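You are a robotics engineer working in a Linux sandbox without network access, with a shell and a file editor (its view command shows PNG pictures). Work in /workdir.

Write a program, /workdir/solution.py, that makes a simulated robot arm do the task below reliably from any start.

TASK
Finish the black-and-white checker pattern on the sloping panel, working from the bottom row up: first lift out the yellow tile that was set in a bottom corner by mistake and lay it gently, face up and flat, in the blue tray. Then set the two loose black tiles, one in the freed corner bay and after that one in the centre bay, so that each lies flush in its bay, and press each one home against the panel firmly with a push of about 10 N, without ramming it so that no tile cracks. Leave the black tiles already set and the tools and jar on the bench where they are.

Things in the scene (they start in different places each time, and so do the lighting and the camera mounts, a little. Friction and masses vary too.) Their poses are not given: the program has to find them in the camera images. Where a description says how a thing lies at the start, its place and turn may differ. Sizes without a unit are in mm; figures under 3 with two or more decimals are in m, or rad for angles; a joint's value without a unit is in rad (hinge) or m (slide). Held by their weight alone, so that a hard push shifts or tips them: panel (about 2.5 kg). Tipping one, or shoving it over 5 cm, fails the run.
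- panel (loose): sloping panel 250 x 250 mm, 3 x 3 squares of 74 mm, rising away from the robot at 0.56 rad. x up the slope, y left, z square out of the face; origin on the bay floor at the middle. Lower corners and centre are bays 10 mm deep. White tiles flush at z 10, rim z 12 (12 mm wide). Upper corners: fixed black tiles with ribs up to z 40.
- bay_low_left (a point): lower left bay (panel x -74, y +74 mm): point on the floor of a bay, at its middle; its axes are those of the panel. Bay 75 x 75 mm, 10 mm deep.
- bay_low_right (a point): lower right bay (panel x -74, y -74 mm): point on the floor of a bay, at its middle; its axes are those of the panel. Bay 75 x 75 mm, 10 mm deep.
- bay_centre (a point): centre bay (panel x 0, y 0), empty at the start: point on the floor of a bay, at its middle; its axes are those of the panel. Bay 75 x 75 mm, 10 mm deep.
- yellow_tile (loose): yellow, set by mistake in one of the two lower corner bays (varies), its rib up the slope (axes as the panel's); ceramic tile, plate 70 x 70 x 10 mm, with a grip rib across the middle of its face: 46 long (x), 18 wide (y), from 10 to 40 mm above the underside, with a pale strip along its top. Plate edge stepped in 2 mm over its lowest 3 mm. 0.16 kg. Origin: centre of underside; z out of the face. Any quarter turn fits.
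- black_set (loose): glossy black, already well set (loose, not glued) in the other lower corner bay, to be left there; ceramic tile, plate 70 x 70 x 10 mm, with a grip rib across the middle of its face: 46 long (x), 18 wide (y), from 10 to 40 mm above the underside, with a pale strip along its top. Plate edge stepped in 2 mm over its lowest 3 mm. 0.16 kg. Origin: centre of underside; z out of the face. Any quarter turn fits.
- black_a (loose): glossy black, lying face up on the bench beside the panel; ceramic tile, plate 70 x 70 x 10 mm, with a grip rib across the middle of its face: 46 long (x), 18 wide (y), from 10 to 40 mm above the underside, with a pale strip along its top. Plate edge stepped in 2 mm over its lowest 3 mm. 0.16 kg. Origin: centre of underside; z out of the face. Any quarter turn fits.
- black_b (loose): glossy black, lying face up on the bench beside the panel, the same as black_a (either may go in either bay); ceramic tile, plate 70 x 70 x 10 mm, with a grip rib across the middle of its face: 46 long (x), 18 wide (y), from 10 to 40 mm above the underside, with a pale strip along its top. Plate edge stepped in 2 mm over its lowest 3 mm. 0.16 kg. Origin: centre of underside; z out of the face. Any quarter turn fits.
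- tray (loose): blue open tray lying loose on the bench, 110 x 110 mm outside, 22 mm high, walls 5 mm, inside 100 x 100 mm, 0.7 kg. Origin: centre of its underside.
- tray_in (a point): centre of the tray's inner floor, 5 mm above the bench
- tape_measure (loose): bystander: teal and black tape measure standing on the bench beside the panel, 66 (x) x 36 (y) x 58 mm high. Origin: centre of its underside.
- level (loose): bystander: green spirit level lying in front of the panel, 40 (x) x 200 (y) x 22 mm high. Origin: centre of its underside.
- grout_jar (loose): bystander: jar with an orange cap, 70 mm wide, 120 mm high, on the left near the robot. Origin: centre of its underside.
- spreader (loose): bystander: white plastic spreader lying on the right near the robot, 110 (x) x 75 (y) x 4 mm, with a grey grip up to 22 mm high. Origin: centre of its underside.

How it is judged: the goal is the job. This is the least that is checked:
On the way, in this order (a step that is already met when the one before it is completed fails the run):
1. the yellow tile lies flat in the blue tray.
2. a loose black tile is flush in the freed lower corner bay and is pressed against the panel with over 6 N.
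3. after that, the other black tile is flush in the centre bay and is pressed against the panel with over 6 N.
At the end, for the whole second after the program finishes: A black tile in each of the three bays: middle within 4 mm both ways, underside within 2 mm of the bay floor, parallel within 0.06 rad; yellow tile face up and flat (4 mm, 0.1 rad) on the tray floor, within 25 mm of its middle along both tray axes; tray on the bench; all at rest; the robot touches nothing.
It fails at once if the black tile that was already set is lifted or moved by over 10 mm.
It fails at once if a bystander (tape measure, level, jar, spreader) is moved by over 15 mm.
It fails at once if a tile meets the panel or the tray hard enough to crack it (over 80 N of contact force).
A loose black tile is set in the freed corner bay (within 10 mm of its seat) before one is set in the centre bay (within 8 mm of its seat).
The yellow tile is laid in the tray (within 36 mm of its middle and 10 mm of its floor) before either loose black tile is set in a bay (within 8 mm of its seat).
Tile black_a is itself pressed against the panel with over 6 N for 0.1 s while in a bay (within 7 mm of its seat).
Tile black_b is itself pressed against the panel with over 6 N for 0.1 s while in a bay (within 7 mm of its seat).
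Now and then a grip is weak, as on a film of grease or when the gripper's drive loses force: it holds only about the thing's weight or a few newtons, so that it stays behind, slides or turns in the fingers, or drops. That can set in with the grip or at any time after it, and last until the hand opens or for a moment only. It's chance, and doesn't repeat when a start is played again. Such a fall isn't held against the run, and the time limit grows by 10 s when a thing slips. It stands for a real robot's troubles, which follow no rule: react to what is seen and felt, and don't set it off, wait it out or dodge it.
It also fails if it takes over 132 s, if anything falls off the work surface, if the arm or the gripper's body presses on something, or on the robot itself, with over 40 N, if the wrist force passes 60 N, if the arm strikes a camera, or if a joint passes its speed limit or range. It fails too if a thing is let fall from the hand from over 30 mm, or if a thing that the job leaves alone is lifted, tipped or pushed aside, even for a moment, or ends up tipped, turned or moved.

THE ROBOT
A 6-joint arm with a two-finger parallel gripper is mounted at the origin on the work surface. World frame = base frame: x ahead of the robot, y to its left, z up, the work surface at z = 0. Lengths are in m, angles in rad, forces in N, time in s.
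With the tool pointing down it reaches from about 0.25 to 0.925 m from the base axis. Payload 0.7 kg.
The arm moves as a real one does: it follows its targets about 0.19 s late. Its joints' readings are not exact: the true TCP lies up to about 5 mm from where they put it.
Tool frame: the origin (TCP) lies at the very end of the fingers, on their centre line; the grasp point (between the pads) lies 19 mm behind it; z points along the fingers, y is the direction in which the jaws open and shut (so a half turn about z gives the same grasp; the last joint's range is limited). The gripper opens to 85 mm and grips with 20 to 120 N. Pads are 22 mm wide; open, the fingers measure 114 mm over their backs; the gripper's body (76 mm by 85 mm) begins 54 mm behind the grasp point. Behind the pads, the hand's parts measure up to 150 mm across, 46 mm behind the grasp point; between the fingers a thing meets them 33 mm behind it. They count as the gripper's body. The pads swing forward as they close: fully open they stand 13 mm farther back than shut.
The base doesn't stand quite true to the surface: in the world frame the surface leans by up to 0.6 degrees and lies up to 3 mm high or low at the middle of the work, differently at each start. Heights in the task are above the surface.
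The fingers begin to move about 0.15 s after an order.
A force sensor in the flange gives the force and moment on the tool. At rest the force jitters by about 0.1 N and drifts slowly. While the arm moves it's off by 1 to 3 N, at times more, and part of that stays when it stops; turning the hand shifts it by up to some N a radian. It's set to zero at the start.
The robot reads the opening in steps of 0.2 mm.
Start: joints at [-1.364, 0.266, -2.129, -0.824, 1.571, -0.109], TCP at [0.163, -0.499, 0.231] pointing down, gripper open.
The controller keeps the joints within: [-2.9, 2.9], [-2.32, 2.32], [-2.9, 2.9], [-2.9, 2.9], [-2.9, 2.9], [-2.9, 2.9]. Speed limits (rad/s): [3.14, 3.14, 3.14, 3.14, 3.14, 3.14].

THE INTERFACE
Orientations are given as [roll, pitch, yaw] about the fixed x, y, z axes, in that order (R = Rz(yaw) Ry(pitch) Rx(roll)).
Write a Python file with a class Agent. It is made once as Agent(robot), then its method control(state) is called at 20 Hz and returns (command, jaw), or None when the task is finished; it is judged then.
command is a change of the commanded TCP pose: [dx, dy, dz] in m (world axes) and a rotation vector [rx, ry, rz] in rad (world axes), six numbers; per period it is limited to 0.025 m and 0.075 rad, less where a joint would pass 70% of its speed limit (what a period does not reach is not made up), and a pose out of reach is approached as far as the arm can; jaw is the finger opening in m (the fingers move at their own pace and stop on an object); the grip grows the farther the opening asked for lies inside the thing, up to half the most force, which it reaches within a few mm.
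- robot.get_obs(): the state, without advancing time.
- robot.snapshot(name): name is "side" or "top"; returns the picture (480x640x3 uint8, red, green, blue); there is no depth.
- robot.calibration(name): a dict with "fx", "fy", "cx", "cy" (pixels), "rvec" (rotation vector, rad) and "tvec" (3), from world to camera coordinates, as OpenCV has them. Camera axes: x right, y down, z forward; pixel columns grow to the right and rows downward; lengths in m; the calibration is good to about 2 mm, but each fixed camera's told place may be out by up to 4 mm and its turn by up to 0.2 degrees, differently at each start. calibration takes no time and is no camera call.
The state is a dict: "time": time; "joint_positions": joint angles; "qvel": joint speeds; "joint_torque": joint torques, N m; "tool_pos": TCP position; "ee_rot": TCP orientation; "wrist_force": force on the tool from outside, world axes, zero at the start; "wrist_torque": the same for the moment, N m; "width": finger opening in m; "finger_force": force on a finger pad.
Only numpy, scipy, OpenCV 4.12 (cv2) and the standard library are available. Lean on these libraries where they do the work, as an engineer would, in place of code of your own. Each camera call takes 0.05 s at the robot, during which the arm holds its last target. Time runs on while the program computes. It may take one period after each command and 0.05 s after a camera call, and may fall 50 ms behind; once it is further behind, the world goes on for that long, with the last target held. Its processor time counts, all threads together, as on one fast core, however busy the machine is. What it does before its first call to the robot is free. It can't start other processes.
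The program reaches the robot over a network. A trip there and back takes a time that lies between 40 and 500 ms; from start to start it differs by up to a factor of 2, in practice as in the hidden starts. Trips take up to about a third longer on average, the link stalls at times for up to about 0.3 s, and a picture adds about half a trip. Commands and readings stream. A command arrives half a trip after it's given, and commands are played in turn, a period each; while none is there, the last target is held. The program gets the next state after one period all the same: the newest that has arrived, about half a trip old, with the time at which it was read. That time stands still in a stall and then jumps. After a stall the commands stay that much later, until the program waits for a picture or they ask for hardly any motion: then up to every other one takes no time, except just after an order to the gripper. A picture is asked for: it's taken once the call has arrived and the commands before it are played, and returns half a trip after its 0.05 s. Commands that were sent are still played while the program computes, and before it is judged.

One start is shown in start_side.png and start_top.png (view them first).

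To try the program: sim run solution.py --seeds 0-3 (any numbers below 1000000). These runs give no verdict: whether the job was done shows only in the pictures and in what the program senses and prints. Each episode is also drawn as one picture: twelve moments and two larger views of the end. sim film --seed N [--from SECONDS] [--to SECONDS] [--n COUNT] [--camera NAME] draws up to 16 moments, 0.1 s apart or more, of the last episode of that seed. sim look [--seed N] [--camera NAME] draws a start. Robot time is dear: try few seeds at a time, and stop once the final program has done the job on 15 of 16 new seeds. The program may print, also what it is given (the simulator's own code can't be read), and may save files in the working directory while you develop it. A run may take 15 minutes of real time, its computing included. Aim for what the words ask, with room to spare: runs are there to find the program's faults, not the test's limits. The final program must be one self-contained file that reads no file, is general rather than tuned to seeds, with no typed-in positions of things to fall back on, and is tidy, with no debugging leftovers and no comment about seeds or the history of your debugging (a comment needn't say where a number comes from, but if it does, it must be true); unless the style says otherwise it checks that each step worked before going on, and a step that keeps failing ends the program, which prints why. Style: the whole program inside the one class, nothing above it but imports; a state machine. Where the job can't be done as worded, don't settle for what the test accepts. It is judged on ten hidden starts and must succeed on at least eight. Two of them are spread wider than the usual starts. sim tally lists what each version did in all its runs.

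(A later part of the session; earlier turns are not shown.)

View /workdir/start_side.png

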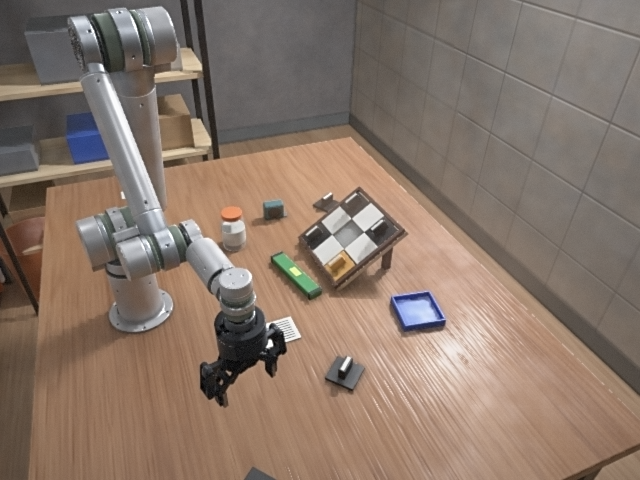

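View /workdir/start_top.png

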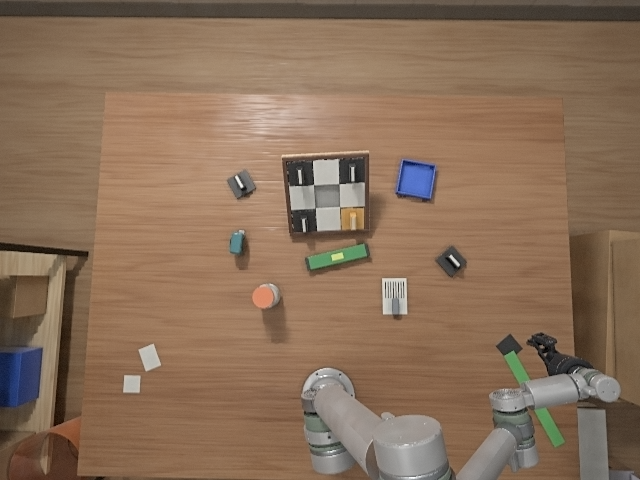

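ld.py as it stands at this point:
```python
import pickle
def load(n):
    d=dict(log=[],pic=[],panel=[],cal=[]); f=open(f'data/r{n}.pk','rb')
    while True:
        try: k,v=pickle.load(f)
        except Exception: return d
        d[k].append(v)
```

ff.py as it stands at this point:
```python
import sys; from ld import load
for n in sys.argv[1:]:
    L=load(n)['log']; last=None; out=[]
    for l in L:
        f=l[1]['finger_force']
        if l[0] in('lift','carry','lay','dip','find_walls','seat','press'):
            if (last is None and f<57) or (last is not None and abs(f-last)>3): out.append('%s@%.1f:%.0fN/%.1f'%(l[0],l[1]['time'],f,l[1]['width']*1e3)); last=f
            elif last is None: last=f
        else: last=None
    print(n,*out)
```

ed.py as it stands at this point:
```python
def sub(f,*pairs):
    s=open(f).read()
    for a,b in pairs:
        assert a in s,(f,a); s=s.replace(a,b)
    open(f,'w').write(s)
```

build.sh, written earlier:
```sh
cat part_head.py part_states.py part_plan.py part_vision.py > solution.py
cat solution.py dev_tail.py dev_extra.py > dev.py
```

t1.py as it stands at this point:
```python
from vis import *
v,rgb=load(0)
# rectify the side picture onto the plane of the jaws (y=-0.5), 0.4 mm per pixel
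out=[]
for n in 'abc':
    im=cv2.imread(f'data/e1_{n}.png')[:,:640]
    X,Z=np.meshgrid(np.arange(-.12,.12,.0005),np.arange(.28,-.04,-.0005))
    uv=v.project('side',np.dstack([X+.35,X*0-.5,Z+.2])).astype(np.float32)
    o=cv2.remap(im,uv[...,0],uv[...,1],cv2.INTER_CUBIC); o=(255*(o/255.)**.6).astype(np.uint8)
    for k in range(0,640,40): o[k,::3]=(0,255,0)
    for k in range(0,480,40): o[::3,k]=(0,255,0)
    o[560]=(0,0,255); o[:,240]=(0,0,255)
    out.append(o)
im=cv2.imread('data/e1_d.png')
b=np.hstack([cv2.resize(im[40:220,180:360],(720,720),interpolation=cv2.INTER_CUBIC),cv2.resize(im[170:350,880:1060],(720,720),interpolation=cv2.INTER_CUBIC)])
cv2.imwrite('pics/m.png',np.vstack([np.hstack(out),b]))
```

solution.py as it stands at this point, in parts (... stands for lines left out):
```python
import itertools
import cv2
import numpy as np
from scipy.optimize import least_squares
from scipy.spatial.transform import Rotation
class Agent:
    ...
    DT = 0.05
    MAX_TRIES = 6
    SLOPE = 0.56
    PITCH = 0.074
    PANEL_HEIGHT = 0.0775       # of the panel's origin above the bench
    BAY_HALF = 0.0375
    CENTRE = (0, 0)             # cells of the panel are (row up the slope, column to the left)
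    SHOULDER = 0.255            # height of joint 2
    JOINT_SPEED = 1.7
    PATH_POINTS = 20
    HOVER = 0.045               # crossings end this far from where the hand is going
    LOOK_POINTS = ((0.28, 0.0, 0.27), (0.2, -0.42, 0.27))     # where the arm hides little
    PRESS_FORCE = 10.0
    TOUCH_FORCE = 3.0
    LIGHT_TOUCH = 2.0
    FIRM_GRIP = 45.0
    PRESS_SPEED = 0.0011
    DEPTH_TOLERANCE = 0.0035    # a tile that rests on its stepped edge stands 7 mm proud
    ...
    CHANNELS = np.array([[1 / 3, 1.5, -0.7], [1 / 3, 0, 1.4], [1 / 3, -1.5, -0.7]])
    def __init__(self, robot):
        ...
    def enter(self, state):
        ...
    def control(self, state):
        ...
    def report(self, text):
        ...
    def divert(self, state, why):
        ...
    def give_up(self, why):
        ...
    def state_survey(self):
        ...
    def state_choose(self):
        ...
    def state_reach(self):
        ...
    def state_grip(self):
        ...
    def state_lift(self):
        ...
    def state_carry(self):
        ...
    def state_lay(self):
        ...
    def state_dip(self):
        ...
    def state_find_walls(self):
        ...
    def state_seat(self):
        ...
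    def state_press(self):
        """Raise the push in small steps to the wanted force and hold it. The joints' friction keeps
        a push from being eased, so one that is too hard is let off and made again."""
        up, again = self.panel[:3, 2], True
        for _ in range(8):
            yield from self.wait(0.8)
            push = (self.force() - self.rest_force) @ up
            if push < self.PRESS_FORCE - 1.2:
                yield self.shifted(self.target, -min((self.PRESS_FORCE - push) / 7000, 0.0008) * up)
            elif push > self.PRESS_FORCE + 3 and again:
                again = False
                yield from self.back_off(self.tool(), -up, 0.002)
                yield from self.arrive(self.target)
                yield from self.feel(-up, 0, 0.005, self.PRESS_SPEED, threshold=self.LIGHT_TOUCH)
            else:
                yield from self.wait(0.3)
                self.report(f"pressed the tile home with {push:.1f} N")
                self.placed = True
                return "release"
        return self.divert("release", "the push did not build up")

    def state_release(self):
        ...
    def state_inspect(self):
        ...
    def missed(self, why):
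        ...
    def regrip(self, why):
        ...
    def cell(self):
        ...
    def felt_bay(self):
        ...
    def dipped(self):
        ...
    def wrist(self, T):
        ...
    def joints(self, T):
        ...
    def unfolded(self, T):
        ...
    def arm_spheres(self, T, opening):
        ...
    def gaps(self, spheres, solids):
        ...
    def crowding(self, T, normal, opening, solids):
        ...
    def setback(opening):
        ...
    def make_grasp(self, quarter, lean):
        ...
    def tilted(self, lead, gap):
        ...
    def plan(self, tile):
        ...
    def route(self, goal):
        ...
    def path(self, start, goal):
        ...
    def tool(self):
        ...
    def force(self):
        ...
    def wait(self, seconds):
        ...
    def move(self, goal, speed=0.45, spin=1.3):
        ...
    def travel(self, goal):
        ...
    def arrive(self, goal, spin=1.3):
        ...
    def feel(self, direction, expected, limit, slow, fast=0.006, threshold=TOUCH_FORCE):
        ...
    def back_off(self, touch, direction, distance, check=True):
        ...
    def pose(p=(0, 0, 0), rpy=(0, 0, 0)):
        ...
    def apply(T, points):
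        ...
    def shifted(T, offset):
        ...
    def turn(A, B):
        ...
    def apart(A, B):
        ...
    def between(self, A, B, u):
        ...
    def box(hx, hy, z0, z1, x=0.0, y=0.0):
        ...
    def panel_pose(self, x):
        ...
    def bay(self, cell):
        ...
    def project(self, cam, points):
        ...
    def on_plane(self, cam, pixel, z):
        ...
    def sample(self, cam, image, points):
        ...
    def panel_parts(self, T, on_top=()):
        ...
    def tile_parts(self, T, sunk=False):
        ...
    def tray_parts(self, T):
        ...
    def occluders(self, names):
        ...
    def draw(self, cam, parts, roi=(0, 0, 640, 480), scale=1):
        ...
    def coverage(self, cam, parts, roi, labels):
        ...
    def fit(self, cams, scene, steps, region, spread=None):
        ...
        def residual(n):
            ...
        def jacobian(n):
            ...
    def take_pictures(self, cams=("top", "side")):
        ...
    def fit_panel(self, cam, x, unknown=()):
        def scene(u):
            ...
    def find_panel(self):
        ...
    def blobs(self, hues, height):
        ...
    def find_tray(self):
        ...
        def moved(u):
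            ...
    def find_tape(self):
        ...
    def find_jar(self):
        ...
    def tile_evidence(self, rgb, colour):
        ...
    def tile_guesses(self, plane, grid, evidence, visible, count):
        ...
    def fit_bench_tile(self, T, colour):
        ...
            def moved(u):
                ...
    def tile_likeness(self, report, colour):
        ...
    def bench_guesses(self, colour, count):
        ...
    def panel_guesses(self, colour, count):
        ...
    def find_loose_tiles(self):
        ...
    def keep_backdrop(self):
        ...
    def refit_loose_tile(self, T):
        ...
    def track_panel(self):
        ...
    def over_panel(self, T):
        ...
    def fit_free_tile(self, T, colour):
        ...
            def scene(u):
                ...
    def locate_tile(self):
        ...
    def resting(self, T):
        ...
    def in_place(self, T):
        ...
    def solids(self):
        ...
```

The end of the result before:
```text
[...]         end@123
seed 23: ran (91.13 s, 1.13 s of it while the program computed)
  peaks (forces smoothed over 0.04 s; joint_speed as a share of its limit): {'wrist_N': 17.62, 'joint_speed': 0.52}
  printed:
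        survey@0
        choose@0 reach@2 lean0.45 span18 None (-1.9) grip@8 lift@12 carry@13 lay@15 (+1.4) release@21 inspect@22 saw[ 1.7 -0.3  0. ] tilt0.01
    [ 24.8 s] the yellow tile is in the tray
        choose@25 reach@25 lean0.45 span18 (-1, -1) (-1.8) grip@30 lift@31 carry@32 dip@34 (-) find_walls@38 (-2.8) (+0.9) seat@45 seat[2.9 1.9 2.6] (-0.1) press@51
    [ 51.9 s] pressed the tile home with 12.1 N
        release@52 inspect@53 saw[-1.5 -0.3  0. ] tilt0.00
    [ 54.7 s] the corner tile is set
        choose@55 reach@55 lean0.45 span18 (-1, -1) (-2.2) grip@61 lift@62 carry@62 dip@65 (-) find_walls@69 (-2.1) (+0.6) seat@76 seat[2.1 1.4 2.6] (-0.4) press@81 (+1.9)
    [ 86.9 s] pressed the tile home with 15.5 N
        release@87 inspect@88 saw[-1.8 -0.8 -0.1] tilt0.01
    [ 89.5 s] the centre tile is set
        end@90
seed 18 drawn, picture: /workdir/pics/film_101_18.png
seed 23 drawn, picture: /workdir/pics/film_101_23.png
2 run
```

```bash
cd /workdir; python3 - <<'E'
from ld import load
import numpy as np
for n,t0,t1 in((18,86,89.2),(16,85,88.4)):
    L=[l for l in load(n)['log'] if t0<l[1]['time']<t1]
    print(n,*['%s%.1f:z%.1f/%.0fN/w%.1f'%(l[0][:2],l[1]['time'],l[1]['tool_pos'][2]*1e3,l[1]['finger_force'],l[1]['width']*1e3) for l in L[::2]],'\n')
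E
python3 ff.py 16 18 27 28 50
```

```text
18 la86.0:z15.7/60N/w16.9 la86.1:z15.7/60N/w16.9 la86.2:z15.7/60N/w16.9 la86.3:z15.2/0N/w30.1 la86.4:z16.5/0N/w43.5 la86.5:z16.5/0N/w43.9 la86.6:z16.5/0N/w43.9 la86.7:z16.7/0N/w43.9 la86.8:z16.8/0N/w43.9 la86.9:z16.9/0N/w43.9 la87.0:z16.9/0N/w43.9 la87.1:z17.0/0N/w43.9 la87.2:z17.0/0N/w43.9 gr87.3:z18.7/0N/w43.9 gr87.4:z21.5/0N/w43.9 gr87.5:z22.4/0N/w43.9 gr87.6:z22.3/0N/w43.9 gr87.7:z20.7/0N/w43.9 gr87.8:z18.5/0N/w42.6 gr87.9:z17.6/0N/w30.7 gr88.0:z17.2/59N/w16.7 li88.1:z17.2/59N/w16.7 li88.2:z17.1/59N/w16.7 li88.3:z16.7/6N/w17.9 li88.4:z16.1/4N/w17.9 li88.5:z16.0/4N/w17.9 ca88.6:z15.9/4N/w17.9 la88.7:z18.5/4N/w17.9 la88.8:z29.1/3N/w17.9 la88.9:z43.7/4N/w17.5 re89.0:z55.0/0N/w6.1 re89.1:z59.7/0N/w5.9 

16 la85.0:z17.0/28N/w17.3 la85.1:z16.7/28N/w17.3 la85.2:z16.5/28N/w17.3 la85.3:z16.1/28N/w17.3 la85.4:z15.9/28N/w17.3 la85.5:z15.6/28N/w17.3 la85.6:z15.5/29N/w17.3 la85.7:z15.4/28N/w17.3 la85.8:z15.2/28N/w17.3 la85.9:z14.8/28N/w17.5 la86.0:z14.4/28N/w17.5 la86.1:z14.3/28N/w17.5 la86.2:z14.8/0N/w28.4 la86.3:z17.2/0N/w42.9 gr86.4:z17.3/0N/w43.9 gr86.5:z17.4/0N/w43.9 gr86.6:z17.6/0N/w43.9 gr86.7:z17.8/0N/w43.9 gr86.8:z17.9/0N/w43.9 gr86.9:z18.0/0N/w34.5 gr87.0:z17.7/0N/w22.1 gr87.1:z17.8/59N/w16.7 li87.2:z17.8/59N/w16.7 li87.3:z17.8/59N/w16.7 li87.4:z17.8/59N/w16.7 li87.5:z17.8/59N/w16.7 ca87.6:z17.8/59N/w16.7 ca87.7:z18.4/59N/w16.7 ca87.8:z27.0/59N/w16.7 ca87.9:z35.4/59N/w16.7 ca88.0:z52.3/30N/w17.3 ca88.1:z61.8/7N/w17.7 re88.2:z85.1/0N/w6.5 re88.3:z103.1/0N/w6.1 

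16 lift@64.0:24N/17.5 lift@64.0:7N/17.9 lay@64.6:3N/17.9 carry@77.9:36N/17.3 carry@78.0:29N/17.3 lay@86.2:0N/21.1 carry@88.0:30N/17.3 carry@88.1:10N/17.7 carry@88.2:0N/14.6
18 lay@86.3:0N/22.9 lift@88.3:31N/17.3 lift@88.3:6N/17.9 lay@88.8:3N/17.9
27 lift@31.0:13N/17.7 lift@31.1:5N/17.9
28 lift@11.0:18N/17.7 lift@11.1:5N/17.9 lift@43.1:22N/17.5 lift@43.1:14N/17.7 lay@43.6:10N/17.7 lay@43.8:0N/13.8
50 carry@13.2:16N/17.7 carry@13.2:60N/16.7 carry@65.3:15N/17.7 carry@65.3:10N/17.7 carry@65.4:60N/16.5
```

```bash
cd /workdir; python3 - <<'E'
from ed import sub
sub('part_states.py',("self.back_off(self.tool(), -up, 0.002)","self.back_off(self.tool(), -up, 0.0015)"),("0.005, self.PRESS_SPEED, threshold","0.005, self.PRESS_SPEED / 2, threshold"),("is let off and made again.","is let off and made again, slower."))
E
sh build.sh; sed -n 560,1000p solution.py | head -60; sim run solution.py --seeds 100-107 | tee final1.txt
```

```text
        """Move at a moderate speed and wait for the readings to show the arm there; False if they don't."""
        yield from self.move(goal, 0.09, spin)
        for _ in range(50):
            tool = self.tool()
            error = max(np.linalg.norm((tool - goal)[:3, 3]), np.linalg.norm(self.turn(tool, goal)) / 4)
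            if error < 0.0015:
                break
            yield goal
        return error < 0.003

    def feel(self, direction, expected, limit, slow, fast=0.006, threshold=TOUCH_FORCE):
        """Creep until something resists; returns the TCP pose at the touch, or None after `limit`.

        The arm is stiff and its readings are late, so the force overshoots in proportion to the
        speed: the slow one is used from shortly before the `expected` distance.
        """
        self.rest_force, start, gone, waited = self.force(), self.target, 0.0, 0
        while waited < 30:
            if (self.rest_force - self.obs["wrist_force"]) @ direction > threshold:
                return self.tool()
            if gone < limit:
                gone += self.DT * (slow if gone > expected - 0.0015 - 0.8 * slow else fast) * (self.stale < 2)
            elif (self.target - self.tool())[:3, 3] @ direction < 0.0012:
                break
            else:
                waited += 1
            yield self.shifted(start, gone * direction)
        return None

    def back_off(self, touch, direction, distance, check=True):
        """Retreat to `distance` from a touch; the joints stick under load, so they need a jerk back.

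        With `check`, waits until the force is gone. Returns how far along `direction` the TCP got.
        """
        rest = self.shifted(self.target, ((touch - self.target)[:3, 3] @ direction - distance) * direction)
        deepest = touch[:3, 3] @ direction
        for jerk in (0.005, 0.008):
            for i in range(22):
                yield self.shifted(rest, -jerk * direction) if i < 5 else rest
                deepest = max(deepest, self.obs["tool_pos"] @ direction)
                free = i > 8 and (self.rest_force - self.force()) @ direction < 1.5
                if free or i == 5 and not check:
                    return deepest
        return deepest

    # ------------------------------------------------------------------ geometry

    @staticmethod
    def pose(p=(0, 0, 0), rpy=(0, 0, 0)):
        T = np.eye(4)
        T[:3, :3] = Rotation.from_euler("xyz", rpy).as_matrix()
        T[:3, 3] = p
        return T

    @staticmethod
    def apply(T, points):
        return np.asarray(points) @ T[:3, :3].T + T[:3, 3]

    @staticmethod
    def shifted(T, offset):
seed 100: ran (111.99 s, 2.53 s of it while the program computed)
  peaks (forces smoothed over 0.04 s; joint_speed as a share of its limit): {'wrist_N': 20.07, 'joint_speed': 0.53}
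  printed:
    [ 22.3 s] the yellow tile is in the tray
    [ 29.3 s] the grip has weakened
    [ 29.9 s] the tile slipped out of the fingers
    [ 33.4 s] the tile is not done; it lies: bench
    [ 62.9 s] pressed the tile home with 9.9 N
    [ 65.9 s] the corner tile is set
    [ 74.3 s] the grip has weakened
    [ 74.5 s] the tile slipped out of the fingers
    [ 78.7 s] the tile is not done; it lies: bench
    [107.5 s] pressed the tile home with 12.3 N
    [110.5 s] the centre tile is set
seed 101: ran (117.18 s, 1.33 s of it while the program computed)
  peaks (forces smoothed over 0.04 s; joint_speed as a share of its limit): {'wrist_N': 15.58, 'joint_speed': 0.53}
  printed:
    [ 23.5 s] the yellow tile is in the tray
    [ 36.5 s] the grip has weakened
    [ 36.9 s] the tile is not safely held above the bay
    [ 51.0 s] the tile is not done; it lies: bench
    [ 81.8 s] pressed the tile home with 10.6 N
    [ 85.3 s] the panel has shifted by 1.6 mm
    [ 85.3 s] the corner tile is set
    [112.4 s] pressed the tile home with 9.5 N
    [115.6 s] the centre tile is set
seed 102: ran (88.32 s, 1.43 s of it while the program computed)
  peaks (forces smoothed over 0.04 s; joint_speed as a share of its limit): {'wrist_N': 13.8, 'joint_speed': 0.53}
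  printed:
    [ 11.5 s] the grip has weakened
    [ 23.9 s] the yellow tile is in the tray
    [ 51.6 s] pressed the tile home with 9.6 N
    [ 55.2 s] the corner tile is set
    [ 83.7 s] pressed the tile home with 9.5 N
    [ 86.8 s] the centre tile is set
seed 103: ran (101.22 s, 0.93 s of it while the program computed)
  peaks (forces smoothed over 0.04 s; joint_speed as a share of its limit): {'wrist_N': 21.64, 'joint_speed': 0.53}
  printed:
    [ 26.6 s] the yellow tile is in the tray
    [ 64.8 s] pressed the tile home with 10.5 N
    [ 68.4 s] the panel has shifted by 2.1 mm
    [ 68.4 s] the corner tile is set
    [ 96.3 s] pressed the tile home with 10.7 N
    [ 99.7 s] the centre tile is set
seed 104: ran (93.17 s, 0.86 s of it while the program computed)
  peaks (forces smoothed over 0.04 s; joint_speed as a share of its limit): {'wrist_N': 17.02, 'joint_speed': 0.53}
  printed:
    [ 25.6 s] the yellow tile is in the tray
    [ 53.8 s] pressed the tile home with 9.4 N
    [ 57.1 s] the corner tile is set
    [ 88.7 s] pressed the tile home with 10.1 N
    [ 91.6 s] the centre tile is set
seed 105: ran (87.99 s, 0.95 s of it while the program computed)
  peaks (forces smoothed over 0.04 s; joint_speed as a share of its limit): {'wrist_N': 24.73, 'joint_speed': 0.53}
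  printed:
    [ 21.0 s] the yellow tile is in the tray
    [ 49.2 s] pressed the tile home with 11.0 N
    [ 52.5 s] the corner tile is set
    [ 83.3 s] pressed the tile home with 9.6 N
    [ 86.5 s] the centre tile is set
seed 106: ran (116.24 s, 1.24 s of it while the program computed)
  peaks (forces smoothed over 0.04 s; joint_speed as a share of its limit): {'wrist_N': 18.28, 'joint_speed': 0.53}
  printed:
    [ 24.1 s] the yellow tile is in the tray
    [ 53.4 s] pressed the tile home with 11.2 N
    [ 56.1 s] the corner tile is set
    [ 66.7 s] the grip has weakened
    [ 80.7 s] the tile is not done; it lies: bench
    [111.8 s] pressed the tile home with 10.0 N
    [114.7 s] the centre tile is set
seed 107: ran (86.55 s, 0.94 s of it while the program computed)
  peaks (forces smoothed over 0.04 s; joint_speed as a share of its limit): {'wrist_N': 15.08, 'joint_speed': 0.53}
  printed:
    [ 23.8 s] the yellow tile is in the tray
    [ 50.0 s] pressed the tile home with 11.5 N
    [ 52.8 s] the corner tile is set
    [ 81.9 s] pressed the tile home with 9.2 N
    [ 85.0 s] the centre tile is set
seed 100 drawn, picture: /workdir/pics/film_109_100.png
seed 101 drawn, picture: /workdir/pics/film_109_101.png
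seed 102 drawn, picture: /workdir/pics/film_109_102.png
seed 103 drawn, picture: /workdir/pics/film_109_103.png
seed 104 drawn, picture: /workdir/pics/film_109_104.png
seed 105 drawn, picture: /workdir/pics/film_109_105.png
seed 106 drawn, picture: /workdir/pics/film_109_106.png
seed 107 drawn, picture: /workdir/pics/film_109_107.png
8 run
```

```bash
cd /workdir; sim run solution.py --seeds 108-115 | tee final2.txt | grep -v drawn; sim tally | tail -3; python3 - <<'E'
import cv2,numpy as np,glob
ims=[]
for n in range(100,116):
    im=cv2.imread(sorted(glob.glob(f'pics/film_*_{n}.png'))[-1])
    c=cv2.resize(im[770:1000,140:450],None,fx=1.55,fy=1.55,interpolation=cv2.INTER_CUBIC); cv2.putText(c,str(n),(5,20),0,.7,(255,255,255),2); ims.append(c)
cv2.imwrite('pics/m.png',np.vstack([np.hstack(ims[i*4:i*4+4]) for i in range(4)]))
E
```

View /workdir/pics/m.png

```text
seed 108: ran (86.72 s, 1.18 s of it while the program computed)
  peaks (forces smoothed over 0.04 s; joint_speed as a share of its limit): {'wrist_N': 18.4, 'joint_speed': 0.53}
  printed:
    [ 24.7 s] the yellow tile is in the tray
    [ 51.6 s] pressed the tile home with 10.5 N
    [ 54.8 s] the corner tile is set
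    [ 82.0 s] pressed the tile home with 9.2 N
    [ 85.1 s] the centre tile is set
seed 109: ran (113.07 s, 1.2 s of it while the program computed)
  peaks (forces smoothed over 0.04 s; joint_speed as a share of its limit): {'wrist_N': 19.04, 'joint_speed': 0.53}
  printed:
    [ 12.2 s] the grip has weakened
    [ 26.6 s] the yellow tile is in the tray
    [ 57.5 s] pressed the tile home with 9.8 N
    [ 60.6 s] the panel has shifted by 1.7 mm
    [ 60.6 s] the corner tile is set
    [ 68.4 s] the grip has weakened
    [ 82.6 s] the tile is not done; it lies: bench
    [108.5 s] pressed the tile home with 11.3 N
    [111.5 s] the centre tile is set
seed 110: ran (84.33 s, 0.94 s of it while the program computed)
  peaks (forces smoothed over 0.04 s; joint_speed as a share of its limit): {'wrist_N': 11.49, 'joint_speed': 0.52}
  printed:
    [ 22.7 s] the yellow tile is in the tray
    [ 48.3 s] pressed the tile home with 9.2 N
    [ 51.5 s] the corner tile is set
    [ 79.7 s] pressed the tile home with 10.8 N
    [ 82.8 s] the centre tile is set
seed 111: ran (86.99 s, 0.9 s of it while the program computed)
  peaks (forces smoothed over 0.04 s; joint_speed as a share of its limit): {'wrist_N': 13.99, 'joint_speed': 0.53}
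  printed:
    [ 21.5 s] the yellow tile is in the tray
    [ 48.3 s] pressed the tile home with 11.0 N
    [ 51.2 s] the corner tile is set
    [ 82.3 s] pressed the tile home with 12.5 N
    [ 85.5 s] the centre tile is set
seed 112: ran (89.93 s, 0.85 s of it while the program computed)
  peaks (forces smoothed over 0.04 s; joint_speed as a share of its limit): {'wrist_N': 15.07, 'joint_speed': 0.52}
  printed:
    [ 24.5 s] the yellow tile is in the tray
    [ 54.8 s] pressed the tile home with 11.3 N
    [ 57.9 s] the corner tile is set
    [ 85.3 s] pressed the tile home with 11.1 N
    [ 88.4 s] the centre tile is set
seed 113: ran (84.23 s, 0.92 s of it while the program computed)
  peaks (forces smoothed over 0.04 s; joint_speed as a share of its limit): {'wrist_N': 19.5, 'joint_speed': 0.52}
  printed:
    [ 20.8 s] the yellow tile is in the tray
    [ 48.9 s] pressed the tile home with 10.8 N
    [ 52.2 s] the corner tile is set
    [ 79.6 s] pressed the tile home with 9.0 N
    [ 82.7 s] the centre tile is set
seed 114: ran (94.53 s, 1.14 s of it while the program computed)
  peaks (forces smoothed over 0.04 s; joint_speed as a share of its limit): {'wrist_N': 18.53, 'joint_speed': 0.53}
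  printed:
    [ 28.2 s] the yellow tile is in the tray
    [ 55.0 s] pressed the tile home with 12.2 N
    [ 58.5 s] the panel has shifted by 1.9 mm
    [ 58.5 s] the corner tile is set
    [ 89.5 s] pressed the tile home with 12.7 N
    [ 92.9 s] the centre tile is set
seed 115: ran (104.23 s, 1.12 s of it while the program computed)
  peaks (forces smoothed over 0.04 s; joint_speed as a share of its limit): {'wrist_N': 14.29, 'joint_speed': 0.53}
  printed:
    [ 24.0 s] the yellow tile is in the tray
    [ 47.7 s] the tile stopped 7 mm above the floor of the bay
    [ 65.2 s] pressed the tile home with 10.7 N
    [ 68.6 s] the panel has shifted by 1.9 mm
    [ 68.6 s] the corner tile is set
    [ 99.4 s] pressed the tile home with 9.2 N
    [102.6 s] the centre tile is set
8 run
version 9, dev.py: 4 runs, on seeds 16,27-28,50; peak wrist force 19 N, highest fall 16 mm, largest shift of a thing to be left alone 2 mm
version 10, dev.py: 2 runs, on seeds 18,23; peak wrist force 18 N, highest fall 0 mm, largest shift of a thing to be left alone 1 mm
version 11, solution.py as it stands: 16 runs, on seeds 100-115; peak wrist force 25 N, highest fall 19 mm, largest shift of a thing to be left alone 2 mm
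```

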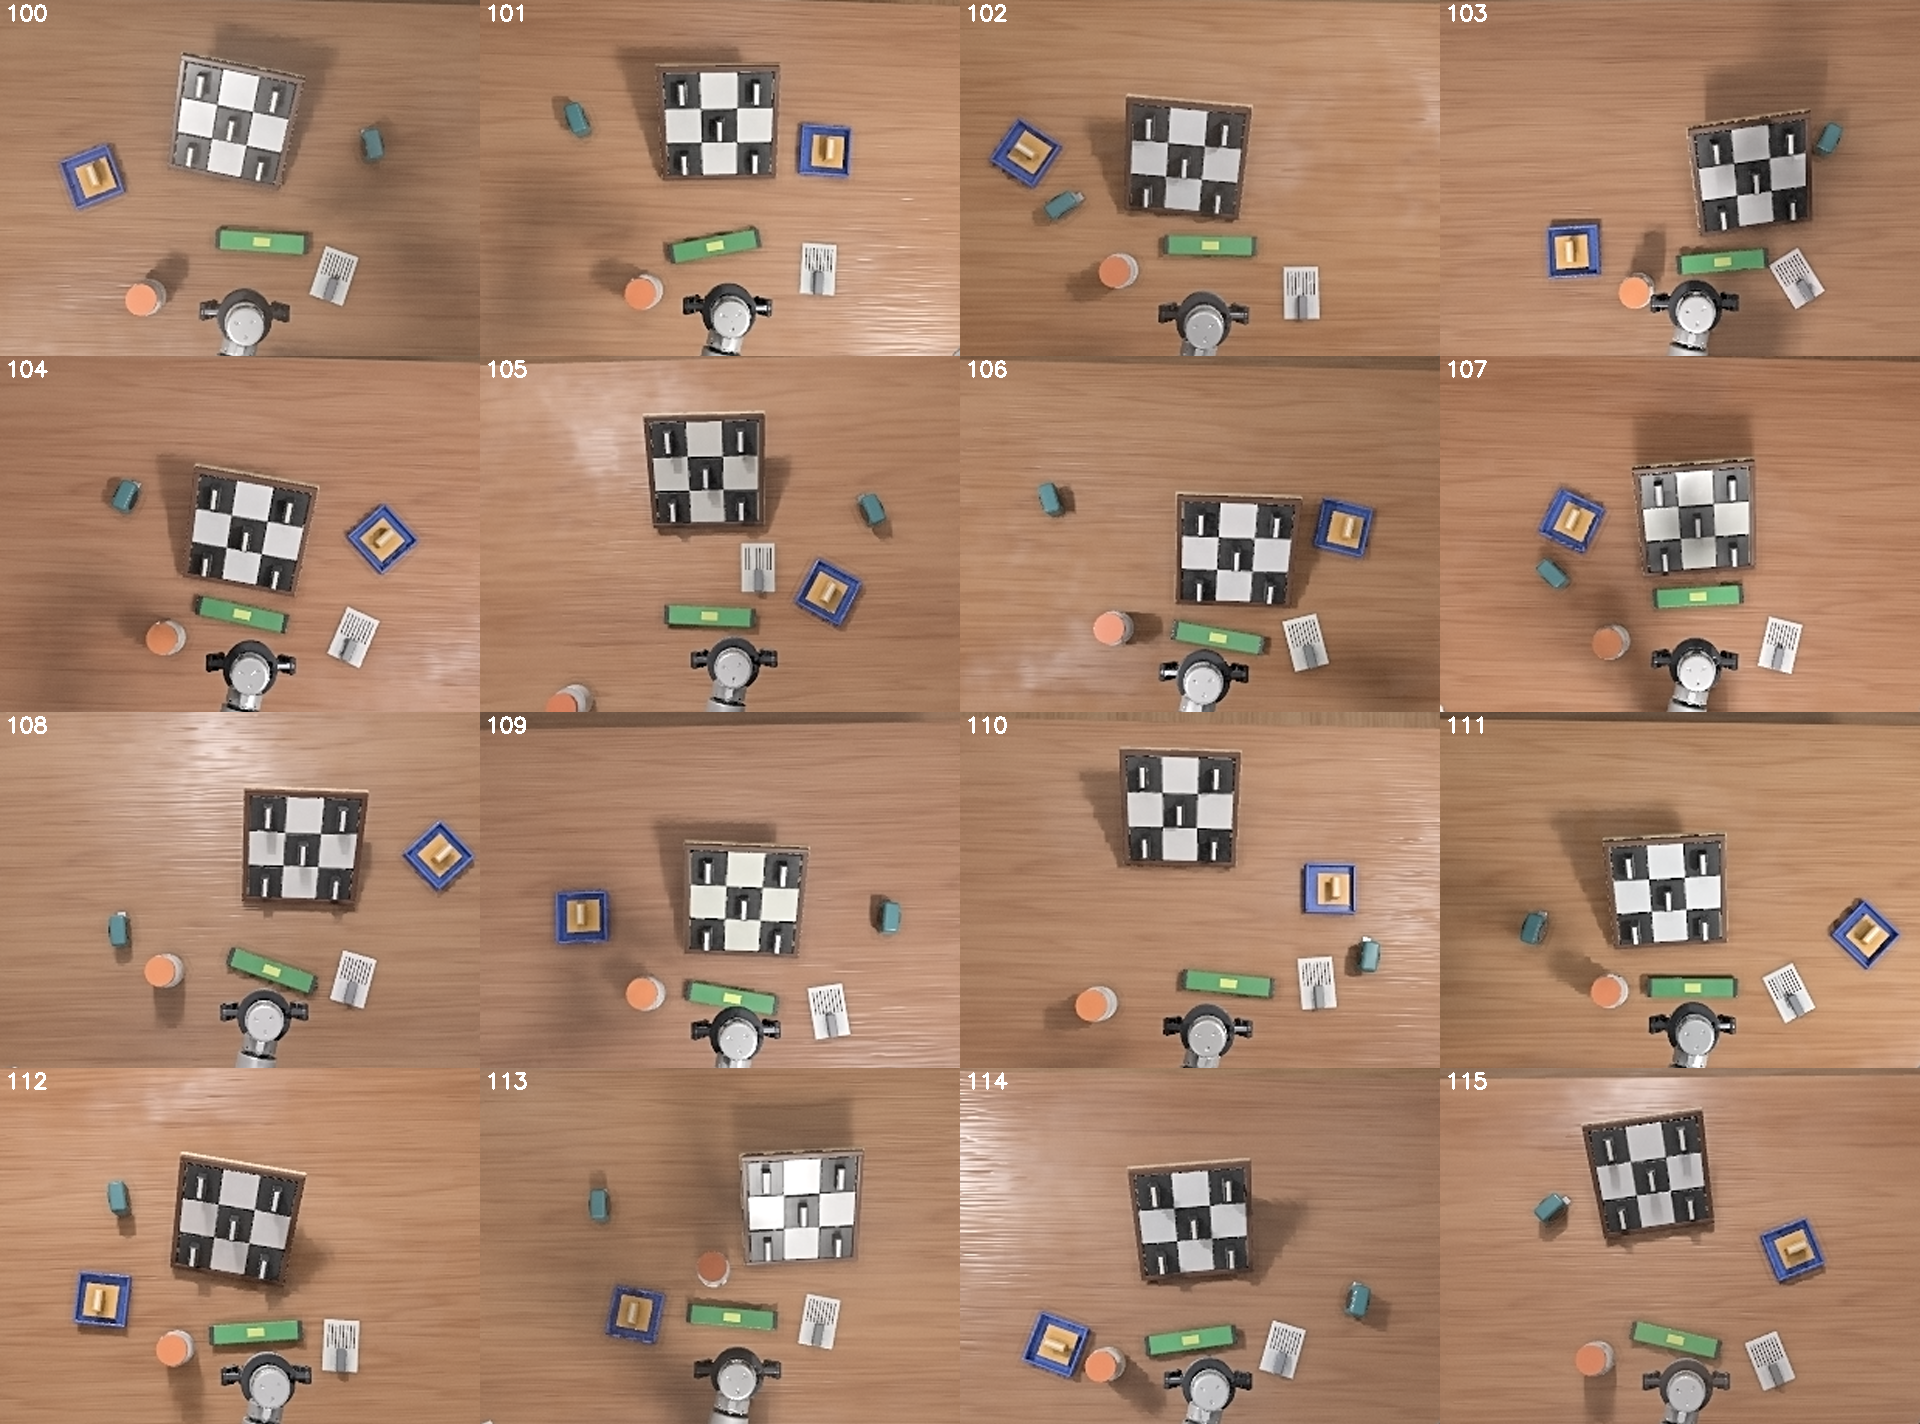

